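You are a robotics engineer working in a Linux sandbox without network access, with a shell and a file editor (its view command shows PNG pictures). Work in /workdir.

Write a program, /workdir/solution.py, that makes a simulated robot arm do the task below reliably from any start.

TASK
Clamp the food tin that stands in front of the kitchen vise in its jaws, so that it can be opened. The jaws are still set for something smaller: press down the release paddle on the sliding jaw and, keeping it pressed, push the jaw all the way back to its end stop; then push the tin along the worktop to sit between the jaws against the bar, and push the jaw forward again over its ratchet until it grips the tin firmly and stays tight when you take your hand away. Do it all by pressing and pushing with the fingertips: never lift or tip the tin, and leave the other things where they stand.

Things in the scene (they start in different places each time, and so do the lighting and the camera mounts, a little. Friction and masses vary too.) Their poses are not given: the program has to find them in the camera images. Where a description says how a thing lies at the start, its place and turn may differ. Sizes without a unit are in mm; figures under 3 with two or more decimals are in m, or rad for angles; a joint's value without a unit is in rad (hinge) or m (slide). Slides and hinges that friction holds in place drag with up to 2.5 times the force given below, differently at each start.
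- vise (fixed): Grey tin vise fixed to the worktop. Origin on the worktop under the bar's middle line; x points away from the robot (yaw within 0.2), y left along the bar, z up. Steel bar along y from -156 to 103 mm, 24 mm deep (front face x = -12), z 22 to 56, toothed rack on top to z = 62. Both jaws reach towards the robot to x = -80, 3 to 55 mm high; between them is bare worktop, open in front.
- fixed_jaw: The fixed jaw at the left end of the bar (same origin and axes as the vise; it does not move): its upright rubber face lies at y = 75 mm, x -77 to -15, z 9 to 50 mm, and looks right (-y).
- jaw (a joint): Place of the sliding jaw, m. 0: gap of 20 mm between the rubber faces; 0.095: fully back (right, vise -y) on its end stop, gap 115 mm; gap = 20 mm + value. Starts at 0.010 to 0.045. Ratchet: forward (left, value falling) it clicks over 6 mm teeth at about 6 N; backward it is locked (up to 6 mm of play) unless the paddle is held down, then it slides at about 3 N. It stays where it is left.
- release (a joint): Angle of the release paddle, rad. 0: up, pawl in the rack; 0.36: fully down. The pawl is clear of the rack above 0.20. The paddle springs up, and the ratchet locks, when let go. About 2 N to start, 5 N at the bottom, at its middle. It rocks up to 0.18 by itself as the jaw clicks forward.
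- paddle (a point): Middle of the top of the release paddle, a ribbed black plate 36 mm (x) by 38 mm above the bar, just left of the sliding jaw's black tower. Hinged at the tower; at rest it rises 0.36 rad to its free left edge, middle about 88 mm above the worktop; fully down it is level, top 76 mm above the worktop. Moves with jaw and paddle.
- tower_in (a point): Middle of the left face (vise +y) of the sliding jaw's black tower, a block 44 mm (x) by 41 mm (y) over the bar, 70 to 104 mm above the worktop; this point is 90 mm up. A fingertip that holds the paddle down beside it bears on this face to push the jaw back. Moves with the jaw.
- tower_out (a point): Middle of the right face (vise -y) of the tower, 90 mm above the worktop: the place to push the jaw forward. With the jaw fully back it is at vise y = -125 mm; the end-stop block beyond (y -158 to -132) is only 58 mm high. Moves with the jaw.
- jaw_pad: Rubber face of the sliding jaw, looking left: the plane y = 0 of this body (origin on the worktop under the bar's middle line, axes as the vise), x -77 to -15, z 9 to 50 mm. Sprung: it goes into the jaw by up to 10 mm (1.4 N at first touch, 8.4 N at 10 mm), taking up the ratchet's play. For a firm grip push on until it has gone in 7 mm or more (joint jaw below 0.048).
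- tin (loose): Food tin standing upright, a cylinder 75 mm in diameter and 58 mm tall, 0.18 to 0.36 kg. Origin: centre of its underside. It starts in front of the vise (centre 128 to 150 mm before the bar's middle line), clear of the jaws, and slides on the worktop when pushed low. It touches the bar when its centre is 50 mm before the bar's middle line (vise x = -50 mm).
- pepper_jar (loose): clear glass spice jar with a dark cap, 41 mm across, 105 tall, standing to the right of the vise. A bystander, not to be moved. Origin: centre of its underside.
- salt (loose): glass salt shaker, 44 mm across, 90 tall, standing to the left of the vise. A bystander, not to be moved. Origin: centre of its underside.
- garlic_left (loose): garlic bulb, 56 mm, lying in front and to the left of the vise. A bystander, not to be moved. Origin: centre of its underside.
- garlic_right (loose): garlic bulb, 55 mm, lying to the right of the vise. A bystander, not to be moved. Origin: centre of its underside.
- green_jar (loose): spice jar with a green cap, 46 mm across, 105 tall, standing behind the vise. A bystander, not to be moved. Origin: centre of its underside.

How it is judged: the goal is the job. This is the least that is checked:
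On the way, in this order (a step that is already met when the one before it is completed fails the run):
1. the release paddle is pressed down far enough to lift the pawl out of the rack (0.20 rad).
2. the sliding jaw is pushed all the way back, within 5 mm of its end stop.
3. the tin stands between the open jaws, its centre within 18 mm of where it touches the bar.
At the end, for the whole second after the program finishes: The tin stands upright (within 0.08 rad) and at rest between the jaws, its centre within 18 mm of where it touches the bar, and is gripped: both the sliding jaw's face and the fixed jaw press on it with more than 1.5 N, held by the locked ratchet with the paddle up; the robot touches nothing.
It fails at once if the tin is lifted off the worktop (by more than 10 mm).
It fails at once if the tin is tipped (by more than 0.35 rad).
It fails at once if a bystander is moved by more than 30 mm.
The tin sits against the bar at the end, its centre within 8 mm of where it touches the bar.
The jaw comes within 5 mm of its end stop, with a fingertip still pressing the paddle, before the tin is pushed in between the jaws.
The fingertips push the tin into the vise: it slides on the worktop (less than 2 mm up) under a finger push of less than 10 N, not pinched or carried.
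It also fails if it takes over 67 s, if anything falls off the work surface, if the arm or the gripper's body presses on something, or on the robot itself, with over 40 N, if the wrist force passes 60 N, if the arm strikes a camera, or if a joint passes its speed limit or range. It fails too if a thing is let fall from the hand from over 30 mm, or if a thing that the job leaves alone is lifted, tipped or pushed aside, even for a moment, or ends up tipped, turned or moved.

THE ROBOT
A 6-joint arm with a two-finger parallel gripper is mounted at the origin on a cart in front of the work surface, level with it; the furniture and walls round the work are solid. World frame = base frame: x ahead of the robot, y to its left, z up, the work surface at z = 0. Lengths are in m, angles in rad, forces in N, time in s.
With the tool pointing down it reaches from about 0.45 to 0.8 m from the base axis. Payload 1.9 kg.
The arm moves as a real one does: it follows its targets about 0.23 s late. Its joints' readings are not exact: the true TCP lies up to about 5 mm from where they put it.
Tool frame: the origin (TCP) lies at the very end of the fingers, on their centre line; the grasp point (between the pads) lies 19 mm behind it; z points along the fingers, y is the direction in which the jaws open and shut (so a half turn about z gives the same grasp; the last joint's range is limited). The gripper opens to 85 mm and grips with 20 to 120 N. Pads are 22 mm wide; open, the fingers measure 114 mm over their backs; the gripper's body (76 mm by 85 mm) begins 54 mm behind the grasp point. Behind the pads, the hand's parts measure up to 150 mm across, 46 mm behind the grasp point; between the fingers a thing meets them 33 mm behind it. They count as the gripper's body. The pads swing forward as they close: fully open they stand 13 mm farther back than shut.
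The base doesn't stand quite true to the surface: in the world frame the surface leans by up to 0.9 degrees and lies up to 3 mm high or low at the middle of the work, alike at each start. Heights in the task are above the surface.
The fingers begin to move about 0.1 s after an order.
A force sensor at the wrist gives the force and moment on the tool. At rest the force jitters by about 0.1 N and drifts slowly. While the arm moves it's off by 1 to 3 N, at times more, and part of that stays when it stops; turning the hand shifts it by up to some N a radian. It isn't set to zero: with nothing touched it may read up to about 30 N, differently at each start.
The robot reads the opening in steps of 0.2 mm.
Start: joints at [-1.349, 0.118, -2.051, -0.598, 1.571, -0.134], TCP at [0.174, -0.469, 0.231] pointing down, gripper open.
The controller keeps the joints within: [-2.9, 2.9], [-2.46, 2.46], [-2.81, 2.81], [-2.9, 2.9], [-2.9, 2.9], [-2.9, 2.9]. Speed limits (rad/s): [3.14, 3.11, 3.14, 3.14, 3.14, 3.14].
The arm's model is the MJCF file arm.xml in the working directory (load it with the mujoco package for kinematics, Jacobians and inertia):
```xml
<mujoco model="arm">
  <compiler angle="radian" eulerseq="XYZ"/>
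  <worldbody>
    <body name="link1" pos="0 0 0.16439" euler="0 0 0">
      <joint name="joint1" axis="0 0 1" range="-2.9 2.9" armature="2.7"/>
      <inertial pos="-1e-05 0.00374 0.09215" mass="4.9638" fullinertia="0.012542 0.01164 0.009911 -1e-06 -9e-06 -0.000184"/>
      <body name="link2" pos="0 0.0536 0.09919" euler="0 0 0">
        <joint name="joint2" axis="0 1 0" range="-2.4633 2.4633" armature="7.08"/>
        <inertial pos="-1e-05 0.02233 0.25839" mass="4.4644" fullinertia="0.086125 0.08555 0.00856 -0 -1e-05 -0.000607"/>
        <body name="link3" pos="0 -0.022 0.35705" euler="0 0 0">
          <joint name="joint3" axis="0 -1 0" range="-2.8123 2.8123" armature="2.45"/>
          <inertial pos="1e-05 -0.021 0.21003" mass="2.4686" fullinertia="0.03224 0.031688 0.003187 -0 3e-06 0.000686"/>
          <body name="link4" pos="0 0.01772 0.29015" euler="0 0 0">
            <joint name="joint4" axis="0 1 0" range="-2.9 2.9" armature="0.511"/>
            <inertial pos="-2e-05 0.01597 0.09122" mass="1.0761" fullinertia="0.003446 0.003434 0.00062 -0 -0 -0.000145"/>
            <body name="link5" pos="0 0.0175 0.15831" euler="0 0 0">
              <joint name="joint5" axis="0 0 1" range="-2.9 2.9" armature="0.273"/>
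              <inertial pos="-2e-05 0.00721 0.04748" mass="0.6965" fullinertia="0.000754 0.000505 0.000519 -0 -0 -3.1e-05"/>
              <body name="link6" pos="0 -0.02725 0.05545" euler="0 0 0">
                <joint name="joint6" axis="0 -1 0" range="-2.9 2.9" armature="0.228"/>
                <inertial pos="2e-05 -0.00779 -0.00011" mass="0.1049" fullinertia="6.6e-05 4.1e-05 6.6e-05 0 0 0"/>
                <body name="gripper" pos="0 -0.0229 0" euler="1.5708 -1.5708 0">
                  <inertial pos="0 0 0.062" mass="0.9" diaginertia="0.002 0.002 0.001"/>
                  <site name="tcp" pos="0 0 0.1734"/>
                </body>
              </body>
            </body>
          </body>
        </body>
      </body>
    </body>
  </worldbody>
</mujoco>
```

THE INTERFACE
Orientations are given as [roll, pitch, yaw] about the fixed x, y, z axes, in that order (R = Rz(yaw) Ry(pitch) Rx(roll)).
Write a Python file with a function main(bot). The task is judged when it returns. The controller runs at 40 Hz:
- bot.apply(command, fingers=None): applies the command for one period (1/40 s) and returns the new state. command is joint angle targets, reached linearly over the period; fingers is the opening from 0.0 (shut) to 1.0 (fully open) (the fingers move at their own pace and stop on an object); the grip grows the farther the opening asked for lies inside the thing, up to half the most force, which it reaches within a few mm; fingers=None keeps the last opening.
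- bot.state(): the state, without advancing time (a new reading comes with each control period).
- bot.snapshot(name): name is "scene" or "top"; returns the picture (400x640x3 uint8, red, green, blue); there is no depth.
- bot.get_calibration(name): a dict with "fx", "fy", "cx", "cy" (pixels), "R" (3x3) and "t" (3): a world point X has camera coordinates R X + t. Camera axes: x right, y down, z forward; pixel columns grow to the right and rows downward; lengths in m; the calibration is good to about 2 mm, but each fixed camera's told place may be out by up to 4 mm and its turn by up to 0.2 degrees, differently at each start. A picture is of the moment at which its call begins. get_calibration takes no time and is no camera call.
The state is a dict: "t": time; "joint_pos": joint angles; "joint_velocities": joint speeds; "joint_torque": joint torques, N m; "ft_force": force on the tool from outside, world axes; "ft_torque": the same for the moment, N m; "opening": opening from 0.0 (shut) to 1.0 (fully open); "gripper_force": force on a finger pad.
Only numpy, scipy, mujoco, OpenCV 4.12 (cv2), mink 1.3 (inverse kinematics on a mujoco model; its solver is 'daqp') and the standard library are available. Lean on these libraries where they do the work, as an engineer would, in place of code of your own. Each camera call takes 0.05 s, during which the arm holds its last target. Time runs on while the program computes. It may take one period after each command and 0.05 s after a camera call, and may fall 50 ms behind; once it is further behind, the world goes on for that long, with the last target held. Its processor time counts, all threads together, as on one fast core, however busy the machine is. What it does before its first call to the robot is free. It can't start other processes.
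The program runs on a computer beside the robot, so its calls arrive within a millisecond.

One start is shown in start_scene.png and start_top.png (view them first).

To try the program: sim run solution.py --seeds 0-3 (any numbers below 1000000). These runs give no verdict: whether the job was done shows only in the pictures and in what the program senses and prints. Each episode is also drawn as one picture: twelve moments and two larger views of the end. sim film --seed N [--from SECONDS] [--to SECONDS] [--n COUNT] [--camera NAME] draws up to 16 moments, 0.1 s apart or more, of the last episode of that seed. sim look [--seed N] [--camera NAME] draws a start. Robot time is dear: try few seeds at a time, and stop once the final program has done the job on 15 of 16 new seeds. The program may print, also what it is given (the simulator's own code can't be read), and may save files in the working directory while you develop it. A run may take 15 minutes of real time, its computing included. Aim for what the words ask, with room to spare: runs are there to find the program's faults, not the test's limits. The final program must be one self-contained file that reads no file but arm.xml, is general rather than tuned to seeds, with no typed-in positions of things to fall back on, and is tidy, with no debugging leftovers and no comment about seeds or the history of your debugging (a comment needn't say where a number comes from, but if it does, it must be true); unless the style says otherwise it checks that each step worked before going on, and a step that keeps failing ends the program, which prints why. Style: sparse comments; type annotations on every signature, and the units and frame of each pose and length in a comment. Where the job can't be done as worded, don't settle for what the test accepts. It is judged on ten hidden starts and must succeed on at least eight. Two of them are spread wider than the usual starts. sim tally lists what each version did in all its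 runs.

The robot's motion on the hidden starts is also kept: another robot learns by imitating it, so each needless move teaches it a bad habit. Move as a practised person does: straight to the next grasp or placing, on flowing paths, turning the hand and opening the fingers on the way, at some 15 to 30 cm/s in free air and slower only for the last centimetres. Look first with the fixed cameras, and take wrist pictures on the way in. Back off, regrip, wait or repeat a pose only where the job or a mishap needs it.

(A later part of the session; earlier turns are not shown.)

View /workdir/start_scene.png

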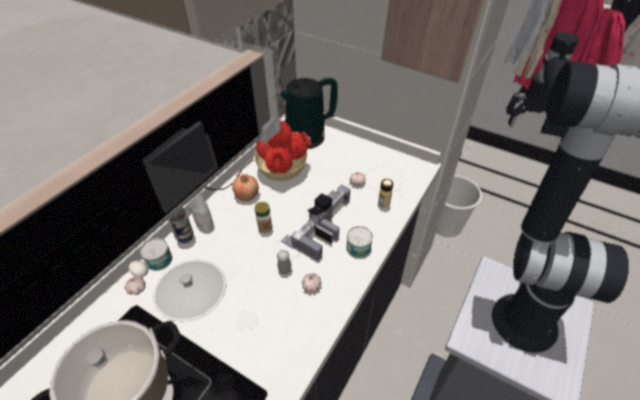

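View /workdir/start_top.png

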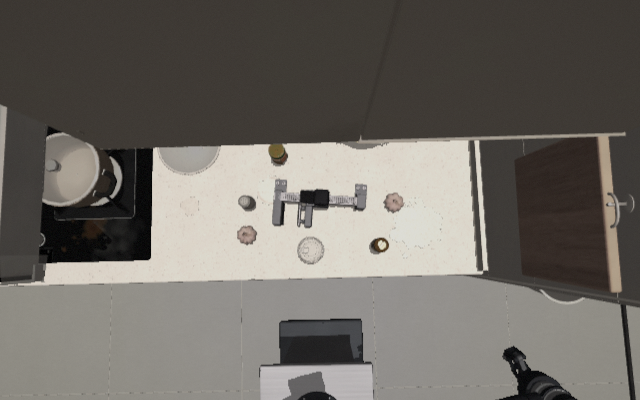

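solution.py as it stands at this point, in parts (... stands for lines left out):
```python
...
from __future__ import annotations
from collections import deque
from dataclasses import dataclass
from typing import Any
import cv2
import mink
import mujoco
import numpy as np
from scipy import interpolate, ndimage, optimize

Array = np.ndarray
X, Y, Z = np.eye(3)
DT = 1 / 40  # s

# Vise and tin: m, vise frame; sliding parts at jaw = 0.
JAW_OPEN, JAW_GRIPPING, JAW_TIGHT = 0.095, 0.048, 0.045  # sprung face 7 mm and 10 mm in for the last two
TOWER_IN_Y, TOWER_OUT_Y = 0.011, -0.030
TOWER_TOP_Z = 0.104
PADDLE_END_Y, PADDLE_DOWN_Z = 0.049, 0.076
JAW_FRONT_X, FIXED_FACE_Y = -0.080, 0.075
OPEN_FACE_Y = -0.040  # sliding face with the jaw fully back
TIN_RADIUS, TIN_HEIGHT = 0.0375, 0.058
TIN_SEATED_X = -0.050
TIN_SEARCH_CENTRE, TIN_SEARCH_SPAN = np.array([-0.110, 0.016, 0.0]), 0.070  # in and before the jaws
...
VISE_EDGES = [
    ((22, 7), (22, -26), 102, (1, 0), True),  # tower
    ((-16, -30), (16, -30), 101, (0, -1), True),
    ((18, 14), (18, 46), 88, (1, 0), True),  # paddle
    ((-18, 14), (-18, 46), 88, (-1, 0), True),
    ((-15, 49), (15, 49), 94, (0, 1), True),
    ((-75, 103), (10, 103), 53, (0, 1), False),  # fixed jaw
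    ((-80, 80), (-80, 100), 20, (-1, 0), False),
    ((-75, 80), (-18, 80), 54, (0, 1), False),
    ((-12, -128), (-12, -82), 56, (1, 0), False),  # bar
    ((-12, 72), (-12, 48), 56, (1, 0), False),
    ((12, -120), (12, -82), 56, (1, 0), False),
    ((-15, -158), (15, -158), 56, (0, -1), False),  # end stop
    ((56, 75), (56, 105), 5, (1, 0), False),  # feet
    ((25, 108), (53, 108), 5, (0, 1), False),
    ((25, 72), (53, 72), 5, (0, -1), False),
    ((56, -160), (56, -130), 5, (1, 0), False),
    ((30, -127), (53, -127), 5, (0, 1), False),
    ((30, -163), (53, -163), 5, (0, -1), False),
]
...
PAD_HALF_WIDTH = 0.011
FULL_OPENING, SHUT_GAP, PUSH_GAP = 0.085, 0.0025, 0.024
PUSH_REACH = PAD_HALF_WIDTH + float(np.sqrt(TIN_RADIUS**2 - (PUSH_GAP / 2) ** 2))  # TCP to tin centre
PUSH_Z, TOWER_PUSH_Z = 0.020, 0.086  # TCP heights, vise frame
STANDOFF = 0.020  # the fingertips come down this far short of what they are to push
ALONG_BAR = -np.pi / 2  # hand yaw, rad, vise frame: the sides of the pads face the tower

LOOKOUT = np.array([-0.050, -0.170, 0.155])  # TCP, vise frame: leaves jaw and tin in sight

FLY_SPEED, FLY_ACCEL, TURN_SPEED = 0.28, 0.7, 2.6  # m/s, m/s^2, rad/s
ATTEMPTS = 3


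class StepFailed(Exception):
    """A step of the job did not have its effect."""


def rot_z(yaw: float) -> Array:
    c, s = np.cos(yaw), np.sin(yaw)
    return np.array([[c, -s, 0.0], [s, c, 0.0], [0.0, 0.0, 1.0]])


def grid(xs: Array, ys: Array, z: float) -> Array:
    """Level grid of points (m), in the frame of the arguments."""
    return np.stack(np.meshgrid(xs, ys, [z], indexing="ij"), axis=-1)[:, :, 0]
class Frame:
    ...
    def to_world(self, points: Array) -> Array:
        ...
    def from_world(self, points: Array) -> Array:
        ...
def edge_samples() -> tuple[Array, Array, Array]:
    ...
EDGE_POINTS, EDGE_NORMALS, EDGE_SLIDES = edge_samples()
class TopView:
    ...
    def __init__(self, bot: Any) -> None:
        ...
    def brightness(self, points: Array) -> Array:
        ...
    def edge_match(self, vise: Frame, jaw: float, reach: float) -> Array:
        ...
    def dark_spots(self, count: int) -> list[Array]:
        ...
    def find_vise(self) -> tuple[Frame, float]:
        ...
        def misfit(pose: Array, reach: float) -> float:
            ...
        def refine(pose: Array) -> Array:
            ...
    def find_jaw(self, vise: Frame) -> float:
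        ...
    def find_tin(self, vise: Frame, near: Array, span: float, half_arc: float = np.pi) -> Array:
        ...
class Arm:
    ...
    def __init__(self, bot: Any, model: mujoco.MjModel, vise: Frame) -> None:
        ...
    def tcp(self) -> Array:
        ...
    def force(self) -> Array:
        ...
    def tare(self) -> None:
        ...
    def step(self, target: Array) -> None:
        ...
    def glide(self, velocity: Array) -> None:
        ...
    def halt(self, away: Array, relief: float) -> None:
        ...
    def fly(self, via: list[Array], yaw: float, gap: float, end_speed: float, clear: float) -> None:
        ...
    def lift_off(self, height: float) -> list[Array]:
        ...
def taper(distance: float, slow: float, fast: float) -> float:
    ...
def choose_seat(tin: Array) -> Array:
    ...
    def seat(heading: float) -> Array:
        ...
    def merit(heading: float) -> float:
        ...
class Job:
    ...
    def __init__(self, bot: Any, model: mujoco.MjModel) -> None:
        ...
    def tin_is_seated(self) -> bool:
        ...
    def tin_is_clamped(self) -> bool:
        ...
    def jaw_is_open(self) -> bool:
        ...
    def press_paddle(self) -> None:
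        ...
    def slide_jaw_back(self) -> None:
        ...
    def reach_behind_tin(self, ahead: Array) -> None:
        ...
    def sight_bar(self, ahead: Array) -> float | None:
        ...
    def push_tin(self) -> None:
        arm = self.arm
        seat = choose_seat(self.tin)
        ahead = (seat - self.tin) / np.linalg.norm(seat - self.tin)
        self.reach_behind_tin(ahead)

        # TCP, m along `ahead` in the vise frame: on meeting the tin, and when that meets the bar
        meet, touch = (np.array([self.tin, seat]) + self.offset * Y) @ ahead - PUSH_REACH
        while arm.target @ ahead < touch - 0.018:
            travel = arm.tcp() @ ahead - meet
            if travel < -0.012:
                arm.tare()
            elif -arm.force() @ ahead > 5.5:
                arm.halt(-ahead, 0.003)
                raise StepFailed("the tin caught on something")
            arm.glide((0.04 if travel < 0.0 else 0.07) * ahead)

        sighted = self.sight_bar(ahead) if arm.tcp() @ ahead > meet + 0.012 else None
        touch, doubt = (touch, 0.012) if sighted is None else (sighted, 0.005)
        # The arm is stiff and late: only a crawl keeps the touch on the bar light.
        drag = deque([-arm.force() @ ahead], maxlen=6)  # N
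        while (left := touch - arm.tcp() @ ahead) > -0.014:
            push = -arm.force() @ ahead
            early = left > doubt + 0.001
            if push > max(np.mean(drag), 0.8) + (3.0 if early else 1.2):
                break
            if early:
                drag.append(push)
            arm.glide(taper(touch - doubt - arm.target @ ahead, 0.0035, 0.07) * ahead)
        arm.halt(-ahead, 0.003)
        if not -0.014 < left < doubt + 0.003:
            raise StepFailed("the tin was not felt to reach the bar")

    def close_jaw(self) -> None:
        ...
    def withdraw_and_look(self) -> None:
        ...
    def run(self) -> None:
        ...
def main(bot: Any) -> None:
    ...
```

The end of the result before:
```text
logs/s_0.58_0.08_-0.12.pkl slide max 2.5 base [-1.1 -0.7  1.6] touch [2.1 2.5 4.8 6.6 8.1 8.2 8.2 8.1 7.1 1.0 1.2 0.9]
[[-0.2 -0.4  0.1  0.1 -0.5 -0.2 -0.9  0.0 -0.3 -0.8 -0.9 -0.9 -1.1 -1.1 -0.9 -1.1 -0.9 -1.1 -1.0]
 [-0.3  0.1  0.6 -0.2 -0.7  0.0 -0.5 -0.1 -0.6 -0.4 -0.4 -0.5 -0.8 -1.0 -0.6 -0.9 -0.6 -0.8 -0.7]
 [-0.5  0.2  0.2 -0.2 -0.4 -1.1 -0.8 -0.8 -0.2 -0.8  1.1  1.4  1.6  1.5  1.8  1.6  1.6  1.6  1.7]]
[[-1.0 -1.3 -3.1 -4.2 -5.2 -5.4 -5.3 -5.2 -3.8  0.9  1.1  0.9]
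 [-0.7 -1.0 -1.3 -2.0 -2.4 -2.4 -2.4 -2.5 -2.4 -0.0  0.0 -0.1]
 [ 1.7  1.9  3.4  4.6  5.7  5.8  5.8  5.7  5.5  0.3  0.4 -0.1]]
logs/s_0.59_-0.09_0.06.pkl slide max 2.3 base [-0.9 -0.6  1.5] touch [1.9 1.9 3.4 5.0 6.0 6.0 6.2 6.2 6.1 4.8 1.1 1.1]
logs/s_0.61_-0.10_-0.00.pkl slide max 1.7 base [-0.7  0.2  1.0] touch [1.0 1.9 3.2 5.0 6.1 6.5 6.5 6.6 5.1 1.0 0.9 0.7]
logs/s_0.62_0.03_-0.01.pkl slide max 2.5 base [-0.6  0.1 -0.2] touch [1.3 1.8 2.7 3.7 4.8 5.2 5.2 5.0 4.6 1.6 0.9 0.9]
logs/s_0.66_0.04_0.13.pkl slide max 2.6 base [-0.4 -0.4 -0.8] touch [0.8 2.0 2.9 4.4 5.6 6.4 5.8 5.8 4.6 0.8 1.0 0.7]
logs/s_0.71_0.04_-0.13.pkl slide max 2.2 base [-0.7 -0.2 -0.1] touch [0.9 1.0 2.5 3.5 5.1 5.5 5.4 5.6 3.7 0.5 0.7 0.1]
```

```bash
cd /workdir; python - <<'E'
s=open('work.py').read()
def R(x,y):
    global s
    assert s.count(x)==1,x
    s=s.replace(x,y)
R("0.28, 0.7, 2.6","0.28, 0.7, 2.1")
R("(3.0 if early else 1.2)","(3.0 if early else 1.0)")
R('''0.0035, 0.07) * ahead)
        arm.halt(-ahead, 0.003)''','''0.0028, 0.07) * ahead)
        arm.halt(-ahead, 0.005)''')
R("# Vise and tin: m, vise frame; sliding parts at jaw = 0.\nJAW_OPEN, JAW_GRIPPING, JAW_TIGHT = 0.095, 0.048, 0.045  # sprung face 7 mm and 10 mm in for the last two\n",
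"# Places of the jaw, m: on its end stop; on the tin with the sprung face 7 mm in; with it right in.\nJAW_OPEN, JAW_GRIPPING, JAW_TIGHT = 0.095, 0.048, 0.045\n\n# Vise and tin: m, vise frame; sliding parts at jaw = 0.\n")
R('''def rot_z(yaw: float) -> Array:
''','''def rot_z(yaw: float) -> Array:
    """Rotation by `yaw` rad about the vertical."""
''')
open('work.py','w').write(s)
E
grep -v '# DEV' work.py > solution.py; awk 'length>120' solution.py; cat solution.py
```

```bash
cd /workdir; sim run solution.py --seeds 100-115 | grep -v printed
```

```text
"""Clamp a food tin in a ratchet vise, by pressing and pushing with the fingertips.

Units are m, rad, N and s. Poses are in the vise frame (origin on the worktop under the bar,
x away from the robot, y left along the bar, z up) unless a comment says otherwise.
"""
from __future__ import annotations

from collections import deque
from dataclasses import dataclass
from typing import Any

import cv2
import mink
import mujoco
import numpy as np
from scipy import interpolate, ndimage, optimize

Array = np.ndarray
X, Y, Z = np.eye(3)
DT = 1 / 40  # s

# Places of the jaw, m: on its end stop; on the tin with the sprung face 7 mm in; with it right in.
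JAW_OPEN, JAW_GRIPPING, JAW_TIGHT = 0.095, 0.048, 0.045

# Vise and tin: m, vise frame; sliding parts at jaw = 0.
TOWER_IN_Y, TOWER_OUT_Y = 0.011, -0.030
TOWER_TOP_Z = 0.104
PADDLE_END_Y, PADDLE_DOWN_Z = 0.049, 0.076
JAW_FRONT_X, FIXED_FACE_Y = -0.080, 0.075
OPEN_FACE_Y = -0.040  # sliding face with the jaw fully back
TIN_RADIUS, TIN_HEIGHT = 0.0375, 0.058
TIN_SEATED_X = -0.050
TIN_SEARCH_CENTRE, TIN_SEARCH_SPAN = np.array([-0.110, 0.016, 0.0]), 0.070  # in and before the jaws

# Edges seen from above, mm, vise frame: start (x, y), end (x, y), height,
# direction towards the brighter side, whether the edge slides with the jaw.
VISE_EDGES = [
    ((22, 7), (22, -26), 102, (1, 0), True),  # tower
    ((-16, -30), (16, -30), 101, (0, -1), True),
    ((18, 14), (18, 46), 88, (1, 0), True),  # paddle
    ((-18, 14), (-18, 46), 88, (-1, 0), True),
    ((-15, 49), (15, 49), 94, (0, 1), True),
    ((-75, 103), (10, 103), 53, (0, 1), False),  # fixed jaw
    ((-80, 80), (-80, 100), 20, (-1, 0), False),
    ((-75, 80), (-18, 80), 54, (0, 1), False),
    ((-12, -128), (-12, -82), 56, (1, 0), False),  # bar
    ((-12, 72), (-12, 48), 56, (1, 0), False),
    ((12, -120), (12, -82), 56, (1, 0), False),
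    ((-15, -158), (15, -158), 56, (0, -1), False),  # end stop
    ((56, 75), (56, 105), 5, (1, 0), False),  # feet
    ((25, 108), (53, 108), 5, (0, 1), False),
    ((25, 72), (53, 72), 5, (0, -1), False),
    ((56, -160), (56, -130), 5, (1, 0), False),
    ((30, -127), (53, -127), 5, (0, 1), False),
    ((30, -163), (53, -163), 5, (0, -1), False),
]

# Hand: m. The tin is pushed with the sides of both fingertips, a little apart so that it
# stays centred; everything else with the fingers together.
PAD_HALF_WIDTH = 0.011
FULL_OPENING, SHUT_GAP, PUSH_GAP = 0.085, 0.0025, 0.024
PUSH_REACH = PAD_HALF_WIDTH + float(np.sqrt(TIN_RADIUS**2 - (PUSH_GAP / 2) ** 2))  # TCP to tin centre
PUSH_Z, TOWER_PUSH_Z = 0.020, 0.086  # TCP heights, vise frame
STANDOFF = 0.020  # the fingertips come down this far short of what they are to push
ALONG_BAR = -np.pi / 2  # hand yaw, rad, vise frame: the sides of the pads face the tower

LOOKOUT = np.array([-0.050, -0.170, 0.155])  # TCP, vise frame: leaves jaw and tin in sight

FLY_SPEED, FLY_ACCEL, TURN_SPEED = 0.28, 0.7, 2.1  # m/s, m/s^2, rad/s
ATTEMPTS = 3


class StepFailed(Exception):
    """A step of the job did not have its effect."""


def rot_z(yaw: float) -> Array:
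    """Rotation by `yaw` rad about the vertical."""
    c, s = np.cos(yaw), np.sin(yaw)
    return np.array([[c, -s, 0.0], [s, c, 0.0], [0.0, 0.0, 1.0]])


def grid(xs: Array, ys: Array, z: float) -> Array:
    """Level grid of points (m), in the frame of the arguments."""
    return np.stack(np.meshgrid(xs, ys, [z], indexing="ij"), axis=-1)[:, :, 0]


@dataclass
class Frame:
    origin: Array  # m, world frame
    yaw: float  # rad, world frame

    def to_world(self, points: Array) -> Array:
        """Points (m) from this frame into the world frame."""
        return points @ rot_z(self.yaw).T + self.origin

    def from_world(self, points: Array) -> Array:
        """Points (m) from the world frame into this frame."""
        return (points - self.origin) @ rot_z(self.yaw)


def edge_samples() -> tuple[Array, Array, Array]:
    """Points along VISE_EDGES (m, vise frame), their normals and their sliding flags."""
    table = np.array([
        [*(xy / 1000), z / 1000, *normal, 0.0, slides]
        for start, end, z, normal, slides in VISE_EDGES
        for xy in np.linspace(start, end, int(np.hypot(*np.subtract(start, end)) / 3) + 1)
    ])
    return table[:, :3], table[:, 3:6], table[:, 6]


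EDGE_POINTS, EDGE_NORMALS, EDGE_SLIDES = edge_samples()


class TopView:
    """One picture from the top camera, and what can be found in it."""

    def __init__(self, bot: Any) -> None:
        grey = bot.snapshot("top").mean(axis=2, dtype=np.float32)
        self.grey = grey * (220 / np.percentile(grey[::4, ::4], 95))  # evens out the lighting
        self.cal = bot.get_calibration("top")

    def brightness(self, points: Array) -> Array:
        """Grey level at points (m, world frame)."""
        cal = self.cal
        p = points @ np.transpose(cal["R"]) + cal["t"]
        rows = cal["fy"] * p[..., 1] / p[..., 2] + cal["cy"]
        cols = cal["fx"] * p[..., 0] / p[..., 2] + cal["cx"]
        return ndimage.map_coordinates(self.grey, [rows, cols], order=1, mode="nearest")

    def edge_match(self, vise: Frame, jaw: float, reach: float) -> Array:
        """Contrast (-1 to 1) at each edge point, taken `reach` m to either side of it."""
        points = EDGE_POINTS - np.outer(EDGE_SLIDES * jaw, Y)
        sides = np.stack([points + reach * EDGE_NORMALS, points - reach * EDGE_NORMALS])
        bright, dark = self.brightness(vise.to_world(sides))
        return np.tanh((bright - dark) / 50)

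    def dark_spots(self, count: int) -> list[Array]:
        """Likeliest centres (m, world frame) of the black tower and paddle, within the arm's reach."""
        points = grid(np.arange(0.45, 0.80, 0.002), np.arange(-0.32, 0.32, 0.002), 0.095)
        before, patch, behind = (cv2.blur(self.brightness(points + dx * X), (36, 16)) for dx in (-0.044, 0.0, 0.044))
        score = (before + behind) / 2 + np.minimum(before, behind) - 3 * patch
        peaks = score == ndimage.maximum_filter(score, 25)
        return list(points[peaks][np.argsort(-score[peaks])[:count]])

    def find_vise(self) -> tuple[Frame, float]:
        """The vise frame and the place of its jaw (m)."""

        def misfit(pose: Array, reach: float) -> float:
            # pose: x, y (m) and yaw (rad) in the world frame, jaw (m)
            return -self.edge_match(Frame(np.r_[pose[:2], 0.0], pose[2]), pose[3], reach).mean()

        def refine(pose: Array) -> Array:
            for reach in (0.004, 0.002):
                simplex = np.vstack([pose, pose + np.diag([0.003, 0.003, 0.03, 0.003])])
                options = {"initial_simplex": simplex, "xatol": 2e-4, "fatol": 1e-3}
                pose = optimize.minimize(misfit, pose, (reach,), "Nelder-Mead", options=options).x
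            return pose

        spot_y = (TOWER_OUT_Y + PADDLE_END_Y) / 2  # m, vise frame, jaw = 0
        guesses = [
            np.r_[(spot - rot_z(yaw) @ Y * (spot_y - jaw))[:2], yaw, jaw]
            for spot in self.dark_spots(4)
            for yaw in np.arange(-0.32, 0.33, 0.04)
            for jaw in np.arange(0.004, 0.06, 0.006)
        ]
        guesses.sort(key=lambda pose: misfit(pose, 0.006))
        best = min(map(refine, guesses[:4]), key=lambda pose: misfit(pose, 0.002))
        if misfit(best, 0.002) > -0.4:
            raise StepFailed("the vise is not recognised in the top picture")
        return Frame(np.r_[best[:2], 0.0], best[2]), best[3]

    def find_jaw(self, vise: Frame) -> float:
        """Place of the jaw (m) in a vise whose frame is known."""
        places = np.arange(0.0, JAW_OPEN + 0.006, 0.0005)
        match = [self.edge_match(vise, jaw, 0.002)[EDGE_SLIDES > 0].mean() for jaw in places]
        if max(match) < 0.3:
            raise StepFailed("the sliding jaw is not recognised in the top picture")
        return places[np.argmax(match)]

    def find_tin(self, vise: Frame, near: Array, span: float, half_arc: float = np.pi) -> Array:
        """Centre of the tin's underside (m, vise frame), within `span` m of `near`.

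        Matches the thin dark rim of the lid, over `half_arc` rad to each side of its far point.
        """
        angles = np.linspace(-half_arc, half_arc, 48, endpoint=False) + half_arc / 48
        spokes = np.column_stack([np.cos(angles), np.sin(angles), np.zeros_like(angles)])
        centre = near
        for half, pitch in ((span, 0.002), (0.002, 0.0004)):
            steps = np.arange(-half, half + pitch / 2, pitch)
            centres = grid(centre[0] + steps, centre[1] + steps, TIN_HEIGHT).reshape(-1, 3)
            rim, *beside = (
                self.brightness(vise.to_world(centres[:, None] + (TIN_RADIUS + offset) * spokes))
                for offset in (-0.001, -0.010, -0.005, 0.004)
            )
            match = np.tanh((np.array(beside) - rim) / 20).mean(axis=(0, 2))
            centre = centres[np.argmax(match)]
        if match.max() < 0.35:
            raise StepFailed("the tin is not recognised in the top picture")
        return np.r_[centre[:2], 0.0]


class Arm:
    """Moves the downward-pointing hand in the vise frame."""

    def __init__(self, bot: Any, model: mujoco.MjModel, vise: Frame) -> None:
        self.bot, self.vise = bot, vise
        self.state = bot.state()
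        self.sensed = mink.Configuration(model, self.state["joint_pos"])
        self.commanded = mink.Configuration(model, self.state["joint_pos"])
        self.task = mink.FrameTask("tcp", "site", position_cost=1.0, orientation_cost=0.5)
        self.limits = [mink.ConfigurationLimit(model)]
        pose = self.sensed.get_transform_frame_to_world("tcp", "site")
        self.target = self.tcp()  # m, vise frame
        self.yaw = pose.rotation().compute_yaw_radians() - vise.yaw  # rad, vise frame
        self.gap = self.state["opening"] * FULL_OPENING  # m
        self.readings: deque[Array] = deque(maxlen=5)  # N, vise axes
        self.bias = np.zeros(3)  # N, vise axes
        self.away = np.zeros(3)  # direction off the last contact, vise frame

    def tcp(self) -> Array:
        """Where the joints put the TCP now (m, vise frame)."""
        self.sensed.update(self.state["joint_pos"])
        return self.vise.from_world(self.sensed.get_transform_frame_to_world("tcp", "site").translation())

    def force(self) -> Array:
        """Force on the hand since the last tare (N, vise axes)."""
        return self.readings[-1] - self.bias

    def tare(self) -> None:
        self.bias = np.mean(self.readings, axis=0)

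    def step(self, target: Array) -> None:
        """Aim the TCP at `target` (m, vise frame) for one control period."""
        self.target = target
        rotation = mink.SO3.from_rpy_radians(np.pi, 0.0, self.vise.yaw + self.yaw)
        self.task.set_target(mink.SE3.from_rotation_and_translation(rotation, self.vise.to_world(target)))
        for _ in range(2):
            change = mink.solve_ik(self.commanded, [self.task], 1.0, "daqp", damping=1e-6, limits=self.limits)
            self.commanded.integrate_inplace(change, 1.0)
        self.state = self.bot.apply(self.commanded.q, self.gap / FULL_OPENING)
        self.readings.append(self.state["ft_force"] @ rot_z(self.vise.yaw))

    def glide(self, velocity: Array) -> None:
        """Move on at `velocity` (m/s, vise frame) for one control period."""
        self.step(self.target + velocity * DT)

    def halt(self, away: Array, relief: float) -> None:
        """Stop at a contact: drop the target's lead over the arm and ease off `relief` m along `away`."""
        self.away = away
        self.step(self.tcp() + relief * away)

    def fly(self, via: list[Array], yaw: float, gap: float, end_speed: float, clear: float) -> None:
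        """Follow a spline shaped by `via` (m, vise frame), reaching the last at `end_speed` m/s.

        The hand turns to `yaw` (rad, vise frame) and the fingers go to `gap` (m) only once the
        arm has come `clear` m along the way, and so is off whatever it touched.
        """
        points = np.array([self.target, *via])
        degree = min(3, len(via))
        knots = np.r_[np.zeros(degree), np.linspace(0, 1, len(points) - degree + 1), np.ones(degree)]
        path = interpolate.BSpline(knots, points, degree)(np.linspace(0, 1, 300))
        arc = np.r_[0.0, np.cumsum(np.linalg.norm(np.diff(path, axis=0), axis=1))]
        start, start_yaw, turn = self.tcp(), self.yaw, yaw - self.yaw
        turn_length = max(arc[-1] - 0.02 - clear, 0.01)
        top_speed = min(FLY_SPEED, TURN_SPEED * turn_length / (1.5 * abs(turn) + 1e-6))
        done, speed = 0.0, 0.0
        while done < arc[-1]:
            left = max(arc[-1] - done - speed * DT, 0.0)
            speed = min(top_speed, speed + FLY_ACCEL * DT, np.sqrt(end_speed**2 + 2 * FLY_ACCEL * left))
            done += speed * DT
            share = np.clip((done - clear) / turn_length, 0.0, 1.0)
            self.yaw = start_yaw + turn * share**2 * (3 - 2 * share)
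            if np.linalg.norm(self.tcp() - start) >= clear:
                self.gap = gap
            self.step(np.array([np.interp(done, arc, axis) for axis in path.T]))
        self.away = np.zeros(3)
        self.tare()

    def lift_off(self, height: float) -> list[Array]:
        """Spline points (m, vise frame) that back away from the last contact and rise to `height` m."""
        back = self.target + 0.018 * self.away
        return [back, np.r_[back[:2], height]]


def taper(distance: float, slow: float, fast: float) -> float:
    """Speed (m/s) that falls from `fast` to `slow` as `distance` (m) runs out."""
    return float(np.clip(distance / 0.2, slow, fast))


def choose_seat(tin: Array) -> Array:
    """Place against the bar that a straight push from `tin` reaches clear of both jaws (m, vise frame)."""

    def seat(heading: float) -> Array:
        return np.array([TIN_SEATED_X, tin[1] + (TIN_SEATED_X - tin[0]) * np.tan(heading), 0.0])

    def merit(heading: float) -> float:
        x, y, _ = np.linspace(tin, seat(heading), 40).T
        sideways = np.minimum(FIXED_FACE_Y - y, y - OPEN_FACE_Y).clip(min=0.0)
        clearance = np.hypot((JAW_FRONT_X - x).clip(min=0.0), sideways).min() - TIN_RADIUS
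        return min(clearance, 0.012) - 0.002 * abs(heading)

    return seat(max(np.linspace(-0.6, 0.6, 121), key=merit))


class Job:
    """The steps of the job, and what is known of the scene."""

    def __init__(self, bot: Any, model: mujoco.MjModel) -> None:
        self.bot = bot
        view = TopView(bot)
        self.vise, self.jaw = view.find_vise()  # jaw: m back from its foremost place
        self.tin = view.find_tin(self.vise, TIN_SEARCH_CENTRE, TIN_SEARCH_SPAN)  # m, vise frame
        self.arm = Arm(bot, model, self.vise)
        self.offset = 0.0  # m along vise y: where the arm feels things, minus where the camera sees them

    def tin_is_seated(self) -> bool:
        return abs(self.tin[0] - TIN_SEATED_X) < 0.006

    def tin_is_clamped(self) -> bool:
        return self.tin_is_seated() and abs(self.jaw - JAW_GRIPPING) < 0.004

    def jaw_is_open(self) -> bool:
        return self.jaw > JAW_OPEN - 0.004

    def press_paddle(self) -> None:
        arm = self.arm
        above = np.array([0.0, TOWER_IN_Y - self.jaw + self.offset + 0.023, 0.115])  # TCP, m, vise frame
        high = np.r_[above[:2], 0.18]
        arm.fly([0.3 * arm.target + 0.7 * high + 0.015 * Z, high, above], ALONG_BAR, SHUT_GAP, 0.028, clear=0.0)
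        while (height := arm.tcp()[2]) > PADDLE_DOWN_Z - 0.012:
            part_way_down = PADDLE_DOWN_Z + 0.008 < height < TOWER_TOP_Z - 0.006
            if height > TOWER_TOP_Z + 0.008:
                arm.tare()
            elif arm.force()[2] > (15.0 if part_way_down else 7.5):
                break
            # The paddle's free edge swings left as it sinks; held back by the pads, it would jam.
            swing = 0.35 if 0.078 < arm.target[2] < 0.096 else 0.0
            arm.glide((swing * Y - Z) * taper(arm.target[2] - PADDLE_DOWN_Z, 0.013, 0.028))
        arm.halt(Z, 0.0003)
        if height <= PADDLE_DOWN_Z - 0.012:
            self.offset -= 0.010
            raise StepFailed("the fingertips missed the paddle")
        if height > TOWER_TOP_Z - 0.006:
            self.offset += 0.010
            raise StepFailed("the fingertips met the tower, not the paddle")
        if height > PADDLE_DOWN_Z + 0.010:
            raise StepFailed("the paddle did not go down")

    def slide_jaw_back(self) -> None:
        arm = self.arm
        stop_y = TOWER_IN_Y - JAW_OPEN + PAD_HALF_WIDTH  # TCP at the end stop, m, vise frame
        while arm.force()[1] < 14.0 and arm.tcp()[1] > stop_y - 0.022:
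            rise = np.clip(0.00025 * (arm.force()[2] - 7.5), -0.002, 0.004)  # m/s, keeps the paddle down
            arm.glide(rise * Z - taper(arm.target[1] - stop_y - self.offset + 0.003, 0.02, 0.06) * Y)
        offset = arm.tcp()[1] - stop_y
        arm.halt(0.4 * Y + 0.9 * Z, 0.001)
        if not -0.022 < offset < 0.015:
            raise StepFailed("the jaw was not felt to reach its end stop")
        self.offset = offset

    def reach_behind_tin(self, ahead: Array) -> None:
        """Bring the fingertips down behind the tin, facing `ahead` (unit vector, vise frame)."""
        arm = self.arm
        start = self.tin + self.offset * Y + PUSH_Z * Z - (PUSH_REACH + STANDOFF) * ahead  # TCP, m, vise frame
        via = [*arm.lift_off(0.135), start + 0.105 * Z - 0.004 * ahead, start + 0.055 * Z - 0.008 * ahead, start]
        arm.fly(via, np.arctan2(ahead[1], ahead[0]), PUSH_GAP, 0.04, clear=0.04)
        self.jaw = TopView(self.bot).find_jaw(self.vise)
        if not self.jaw_is_open():
            raise StepFailed("the jaw is not on its end stop")

    def sight_bar(self, ahead: Array) -> float | None:
        """Where the TCP will be when the pushed tin meets the bar (m along `ahead`, vise frame).

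        Goes by the lid's far rim, so the arm's own error drops out; None if that is out of sight.
        """
        hand = self.arm.tcp()
        expected = hand - self.offset * Y + PUSH_REACH * ahead
        try:
            tin = TopView(self.bot).find_tin(self.vise, expected, 0.018, half_arc=1.2)
        except StepFailed:
            return None
        return hand @ ahead + (TIN_SEATED_X - tin[0]) / ahead[0]

    def push_tin(self) -> None:
        arm = self.arm
        seat = choose_seat(self.tin)
        ahead = (seat - self.tin) / np.linalg.norm(seat - self.tin)
        self.reach_behind_tin(ahead)

        # TCP, m along `ahead` in the vise frame: on meeting the tin, and when that meets the bar
        meet, touch = (np.array([self.tin, seat]) + self.offset * Y) @ ahead - PUSH_REACH
        while arm.target @ ahead < touch - 0.018:
            travel = arm.tcp() @ ahead - meet
            if travel < -0.012:
                arm.tare()
            elif -arm.force() @ ahead > 5.5:
                arm.halt(-ahead, 0.003)
                raise StepFailed("the tin caught on something")
            arm.glide((0.04 if travel < 0.0 else 0.07) * ahead)

        sighted = self.sight_bar(ahead) if arm.tcp() @ ahead > meet + 0.012 else None
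        touch, doubt = (touch, 0.012) if sighted is None else (sighted, 0.005)
        # The arm is stiff and late: only a crawl keeps the touch on the bar light.
        drag = deque([-arm.force() @ ahead], maxlen=6)  # N
        while (left := touch - arm.tcp() @ ahead) > -0.014:
            push = -arm.force() @ ahead
            early = left > doubt + 0.001
            if push > max(np.mean(drag), 0.8) + (3.0 if early else 1.0):
                break
            if early:
                drag.append(push)
            arm.glide(taper(touch - doubt - arm.target @ ahead, 0.0028, 0.07) * ahead)
        arm.halt(-ahead, 0.005)
        if not -0.014 < left < doubt + 0.003:
            raise StepFailed("the tin was not felt to reach the bar")

    def close_jaw(self) -> None:
        arm = self.arm
        # TCP, m along vise y: at jaw = 0, on meeting the tower, with the sprung face right in
        shut_y = TOWER_OUT_Y - PAD_HALF_WIDTH + self.offset
        meet_y, tight_y = shut_y - min(self.jaw, JAW_OPEN), shut_y - JAW_TIGHT
        start = np.array([0.0, meet_y - STANDOFF, TOWER_PUSH_Z])  # TCP, m, vise frame
        via = [*arm.lift_off(0.13), start + 0.065 * Z - 0.01 * X, start + 0.035 * Z - 0.004 * Y, start]
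        arm.fly(via, ALONG_BAR, SHUT_GAP, 0.04, clear=0.06)
        while (y := arm.tcp()[1]) < tight_y + 0.006:
            if y < meet_y - 0.006:
                arm.tare()
            elif -arm.force()[1] > (20.0 if y > tight_y else 29.0):
                break
            arm.glide(taper(tight_y + 0.004 - arm.target[1], 0.014, 0.05) * Y)
        arm.halt(-Y, 0.001)
        if not -0.003 < y - tight_y < 0.006:
            raise StepFailed("the jaw was not felt to tighten on the tin")

    def withdraw_and_look(self) -> None:
        arm = self.arm
        arm.fly([*arm.lift_off(LOOKOUT[2]), LOOKOUT], ALONG_BAR, SHUT_GAP, 0.02, clear=0.06)
        view = TopView(self.bot)
        self.jaw = view.find_jaw(self.vise)
        self.tin = view.find_tin(self.vise, TIN_SEARCH_CENTRE, TIN_SEARCH_SPAN)

    def run(self) -> None:
        for _ in range(ATTEMPTS):
            try:
                if not self.tin_is_seated():
                    if not self.jaw_is_open():
                        self.press_paddle()
                        self.slide_jaw_back()
                    self.push_tin()
                self.close_jaw()
                trouble = "the camera does not show the tin clamped against the bar"
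            except StepFailed as failure:
                trouble = str(failure)
            self.withdraw_and_look()
            if self.tin_is_clamped():
                print("The tin is clamped.")
                return
            print(f"Not done: {trouble}.")
        raise StepFailed(f"{trouble}, after {ATTEMPTS} attempts")


def main(bot: Any) -> None:
    model = mujoco.MjModel.from_xml_path("arm.xml")
    try:
        Job(bot, model).run()
    except StepFailed as failure:
        print(f"Stopped: {failure}.")
```

```text
seed 100: ran (18.89 s, 0.29 s of it while the program computed)
  peaks (forces smoothed over 0.04 s; joint_speed as a share of its limit): {'wrist_N': 26.96, 'joint_speed': 0.55}
    The tin is clamped.
seed 101: ran (18.9 s, 0.28 s of it while the program computed)
  peaks (forces smoothed over 0.04 s; joint_speed as a share of its limit): {'wrist_N': 22.18, 'joint_speed': 0.54}
    The tin is clamped.
seed 102: ran (19.28 s, 0.28 s of it while the program computed)
  peaks (forces smoothed over 0.04 s; joint_speed as a share of its limit): {'wrist_N': 22.04, 'joint_speed': 0.6}
    The tin is clamped.
seed 103: ran (19.93 s, 0.28 s of it while the program computed)
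  peaks (forces smoothed over 0.04 s; joint_speed as a share of its limit): {'wrist_N': 31.77, 'joint_speed': 0.69}
    The tin is clamped.
seed 104: ran (19.12 s, 0.28 s of it while the program computed)
  peaks (forces smoothed over 0.04 s; joint_speed as a share of its limit): {'wrist_N': 21.87, 'joint_speed': 0.52}
    The tin is clamped.
seed 105: ran (20.33 s, 0.26 s of it while the program computed)
  peaks (forces smoothed over 0.04 s; joint_speed as a share of its limit): {'wrist_N': 22.22, 'joint_speed': 0.63}
    The tin is clamped.
seed 106: ran (19.23 s, 0.28 s of it while the program computed)
  peaks (forces smoothed over 0.04 s; joint_speed as a share of its limit): {'wrist_N': 22.37, 'joint_speed': 0.64}
    The tin is clamped.
seed 107: ran (19.13 s, 0.28 s of it while the program computed)
  peaks (forces smoothed over 0.04 s; joint_speed as a share of its limit): {'wrist_N': 26.08, 'joint_speed': 0.52}
    The tin is clamped.
seed 108: ran (20.33 s, 0.26 s of it while the program computed)
  peaks (forces smoothed over 0.04 s; joint_speed as a share of its limit): {'wrist_N': 22.7, 'joint_speed': 0.64}
    The tin is clamped.
seed 109: ran (19.64 s, 0.27 s of it while the program computed)
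  peaks (forces smoothed over 0.04 s; joint_speed as a share of its limit): {'wrist_N': 21.59, 'joint_speed': 0.61}
    The tin is clamped.
seed 110: ran (18.65 s, 0.25 s of it while the program computed)
  peaks (forces smoothed over 0.04 s; joint_speed as a share of its limit): {'wrist_N': 22.26, 'joint_speed': 0.51}
    The tin is clamped.
seed 111: ran (19.31 s, 0.26 s of it while the program computed)
  peaks (forces smoothed over 0.04 s; joint_speed as a share of its limit): {'wrist_N': 27.44, 'joint_speed': 0.67}
    The tin is clamped.
seed 112: ran (18.6 s, 0.25 s of it while the program computed)
  peaks (forces smoothed over 0.04 s; joint_speed as a share of its limit): {'wrist_N': 24.75, 'joint_speed': 0.52}
    The tin is clamped.
seed 113: ran (19.47 s, 0.27 s of it while the program computed)
  peaks (forces smoothed over 0.04 s; joint_speed as a share of its limit): {'wrist_N': 24.55, 'joint_speed': 0.65}
    The tin is clamped.
seed 114: ran (18.83 s, 0.23 s of it while the program computed)
  peaks (forces smoothed over 0.04 s; joint_speed as a share of its limit): {'wrist_N': 29.07, 'joint_speed': 0.64}
    The tin is clamped.
seed 115: ran (20.1 s, 0.25 s of it while the program computed)
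  peaks (forces smoothed over 0.04 s; joint_speed as a share of its limit): {'wrist_N': 31.27, 'joint_speed': 0.67}
    The tin is clamped.
seed 100 drawn, picture: /workdir/pics/film_88_100.png
seed 101 drawn, picture: /workdir/pics/film_88_101.png
seed 102 drawn, picture: /workdir/pics/film_88_102.png
seed 103 drawn, picture: /workdir/pics/film_88_103.png
seed 104 drawn, picture: /workdir/pics/film_88_104.png
seed 105 drawn, picture: /workdir/pics/film_88_105.png
seed 106 drawn, picture: /workdir/pics/film_88_106.png
seed 107 drawn, picture: /workdir/pics/film_88_107.png
seed 108 drawn, picture: /workdir/pics/film_88_108.png
seed 109 drawn, picture: /workdir/pics/film_88_109.png
seed 110 drawn, picture: /workdir/pics/film_88_110.png
seed 111 drawn, picture: /workdir/pics/film_88_111.png
seed 112 drawn, picture: /workdir/pics/film_88_112.png
seed 113 drawn, picture: /workdir/pics/film_88_113.png
seed 114 drawn, picture: /workdir/pics/film_88_114.png
seed 115 drawn, picture: /workdir/pics/film_88_115.png
16 run
```

```bash
cd /workdir; sim tally; python - <<'E'
import cv2,numpy as np
o=[cv2.resize(cv2.imread(f'pics/film_88_{s}.png')[830:1010,190:430],None,fx=2,fy=2,interpolation=cv2.INTER_CUBIC) for s in range(100,116)]
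cv2.imwrite('r.png',np.vstack([np.hstack(o[i:i+4]) for i in range(0,16,4)]))
E
```

View /workdir/r.png

```text
version 1, cap.py: 16 runs, on seeds 0-15; peak wrist force 0 N, highest fall 0 mm, largest shift of a thing to be left alone 0 mm
version 2, exp1.py: 2 runs, on seeds 0-1; peak wrist force 63 N, highest fall 0 mm, largest shift of a thing to be left alone 0 mm
version 3, dev.py: 2 runs, on seeds 0-1; peak wrist force 31 N, highest fall 0 mm, largest shift of a thing to be left alone 0 mm
version 4, dev.py: 4 runs, on seeds 2-5; peak wrist force 30 N, highest fall 0 mm, largest shift of a thing to be left alone 0 mm
version 5, f1.py: 1 runs, on seeds 3; peak wrist force 60 N, highest fall 0 mm, largest shift of a thing to be left alone 0 mm
version 6, f2.py: 1 runs, on seeds 2; peak wrist force 22 N, highest fall 0 mm, largest shift of a thing to be left alone 0 mm
version 7, f3.py: 1 runs, on seeds 0; peak wrist force 61 N, highest fall 0 mm, largest shift of a thing to be left alone 0 mm
version 8, f1.py: 1 runs, on seeds 3; peak wrist force 40 N, highest fall 0 mm, largest shift of a thing to be left alone 0 mm
version 9, dev.py: 6 runs, on seeds 10-15; peak wrist force 30 N, highest fall 0 mm, largest shift of a thing to be left alone 0 mm
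version 10, cap.py: 32 runs, on seeds 16-47; peak wrist force 0 N, highest fall 0 mm, largest shift of a thing to be left alone 0 mm
version 11, dev.py: 6 runs, on seeds 15,21,25,33-34,38; peak wrist force 32 N, highest fall 0 mm, largest shift of a thing to be left alone 0 mm
version 12, solution.py as it stands: 16 runs, on seeds 100-115; peak wrist force 32 N, highest fall 0 mm, largest shift of a thing to be left alone 0 mm
```

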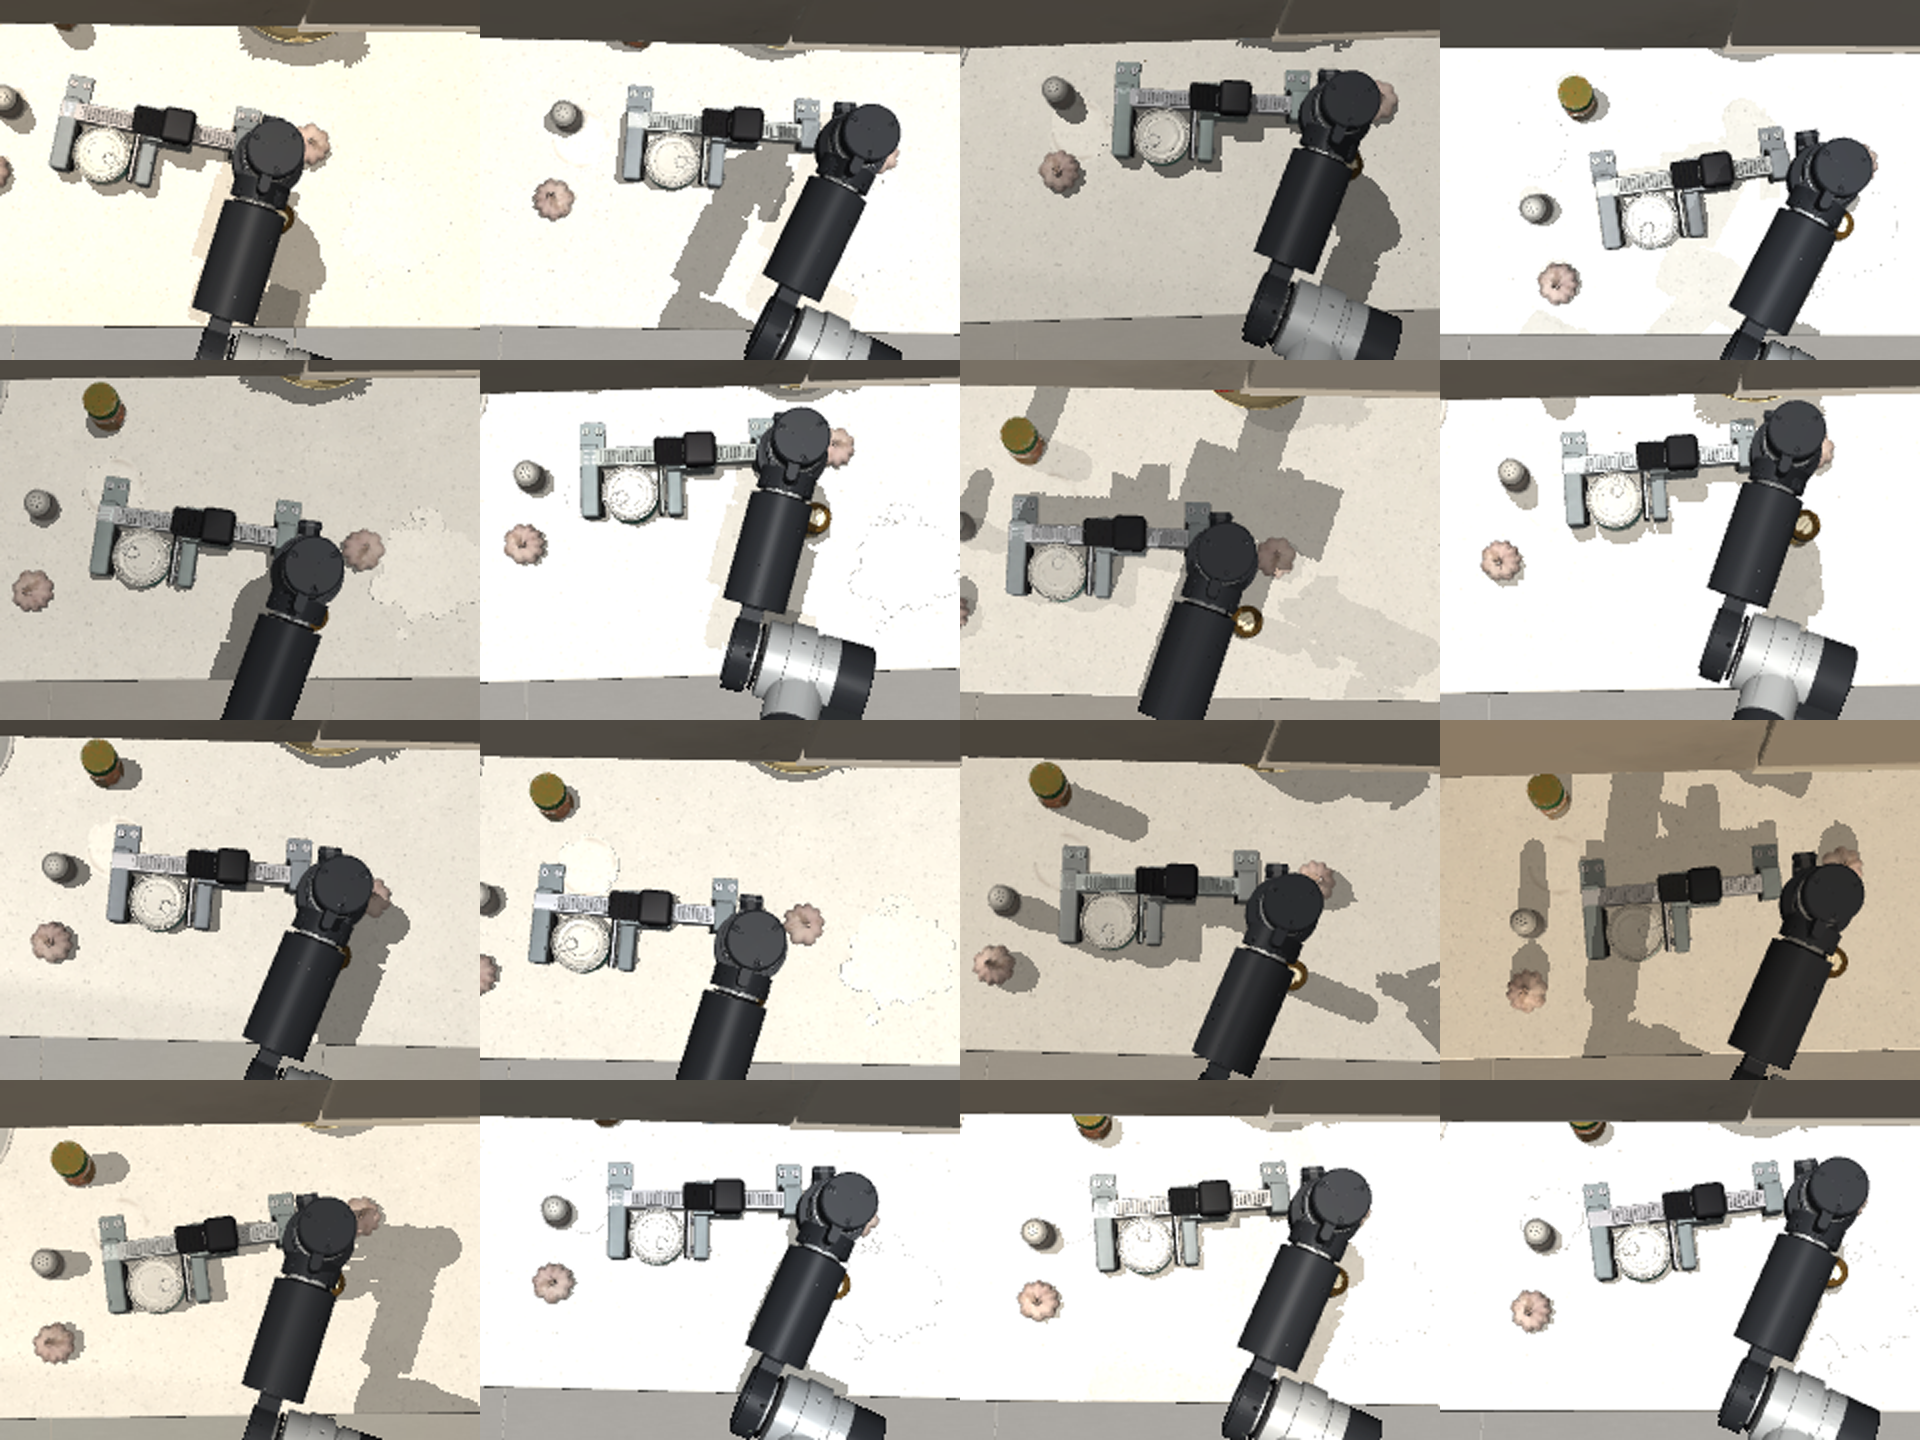

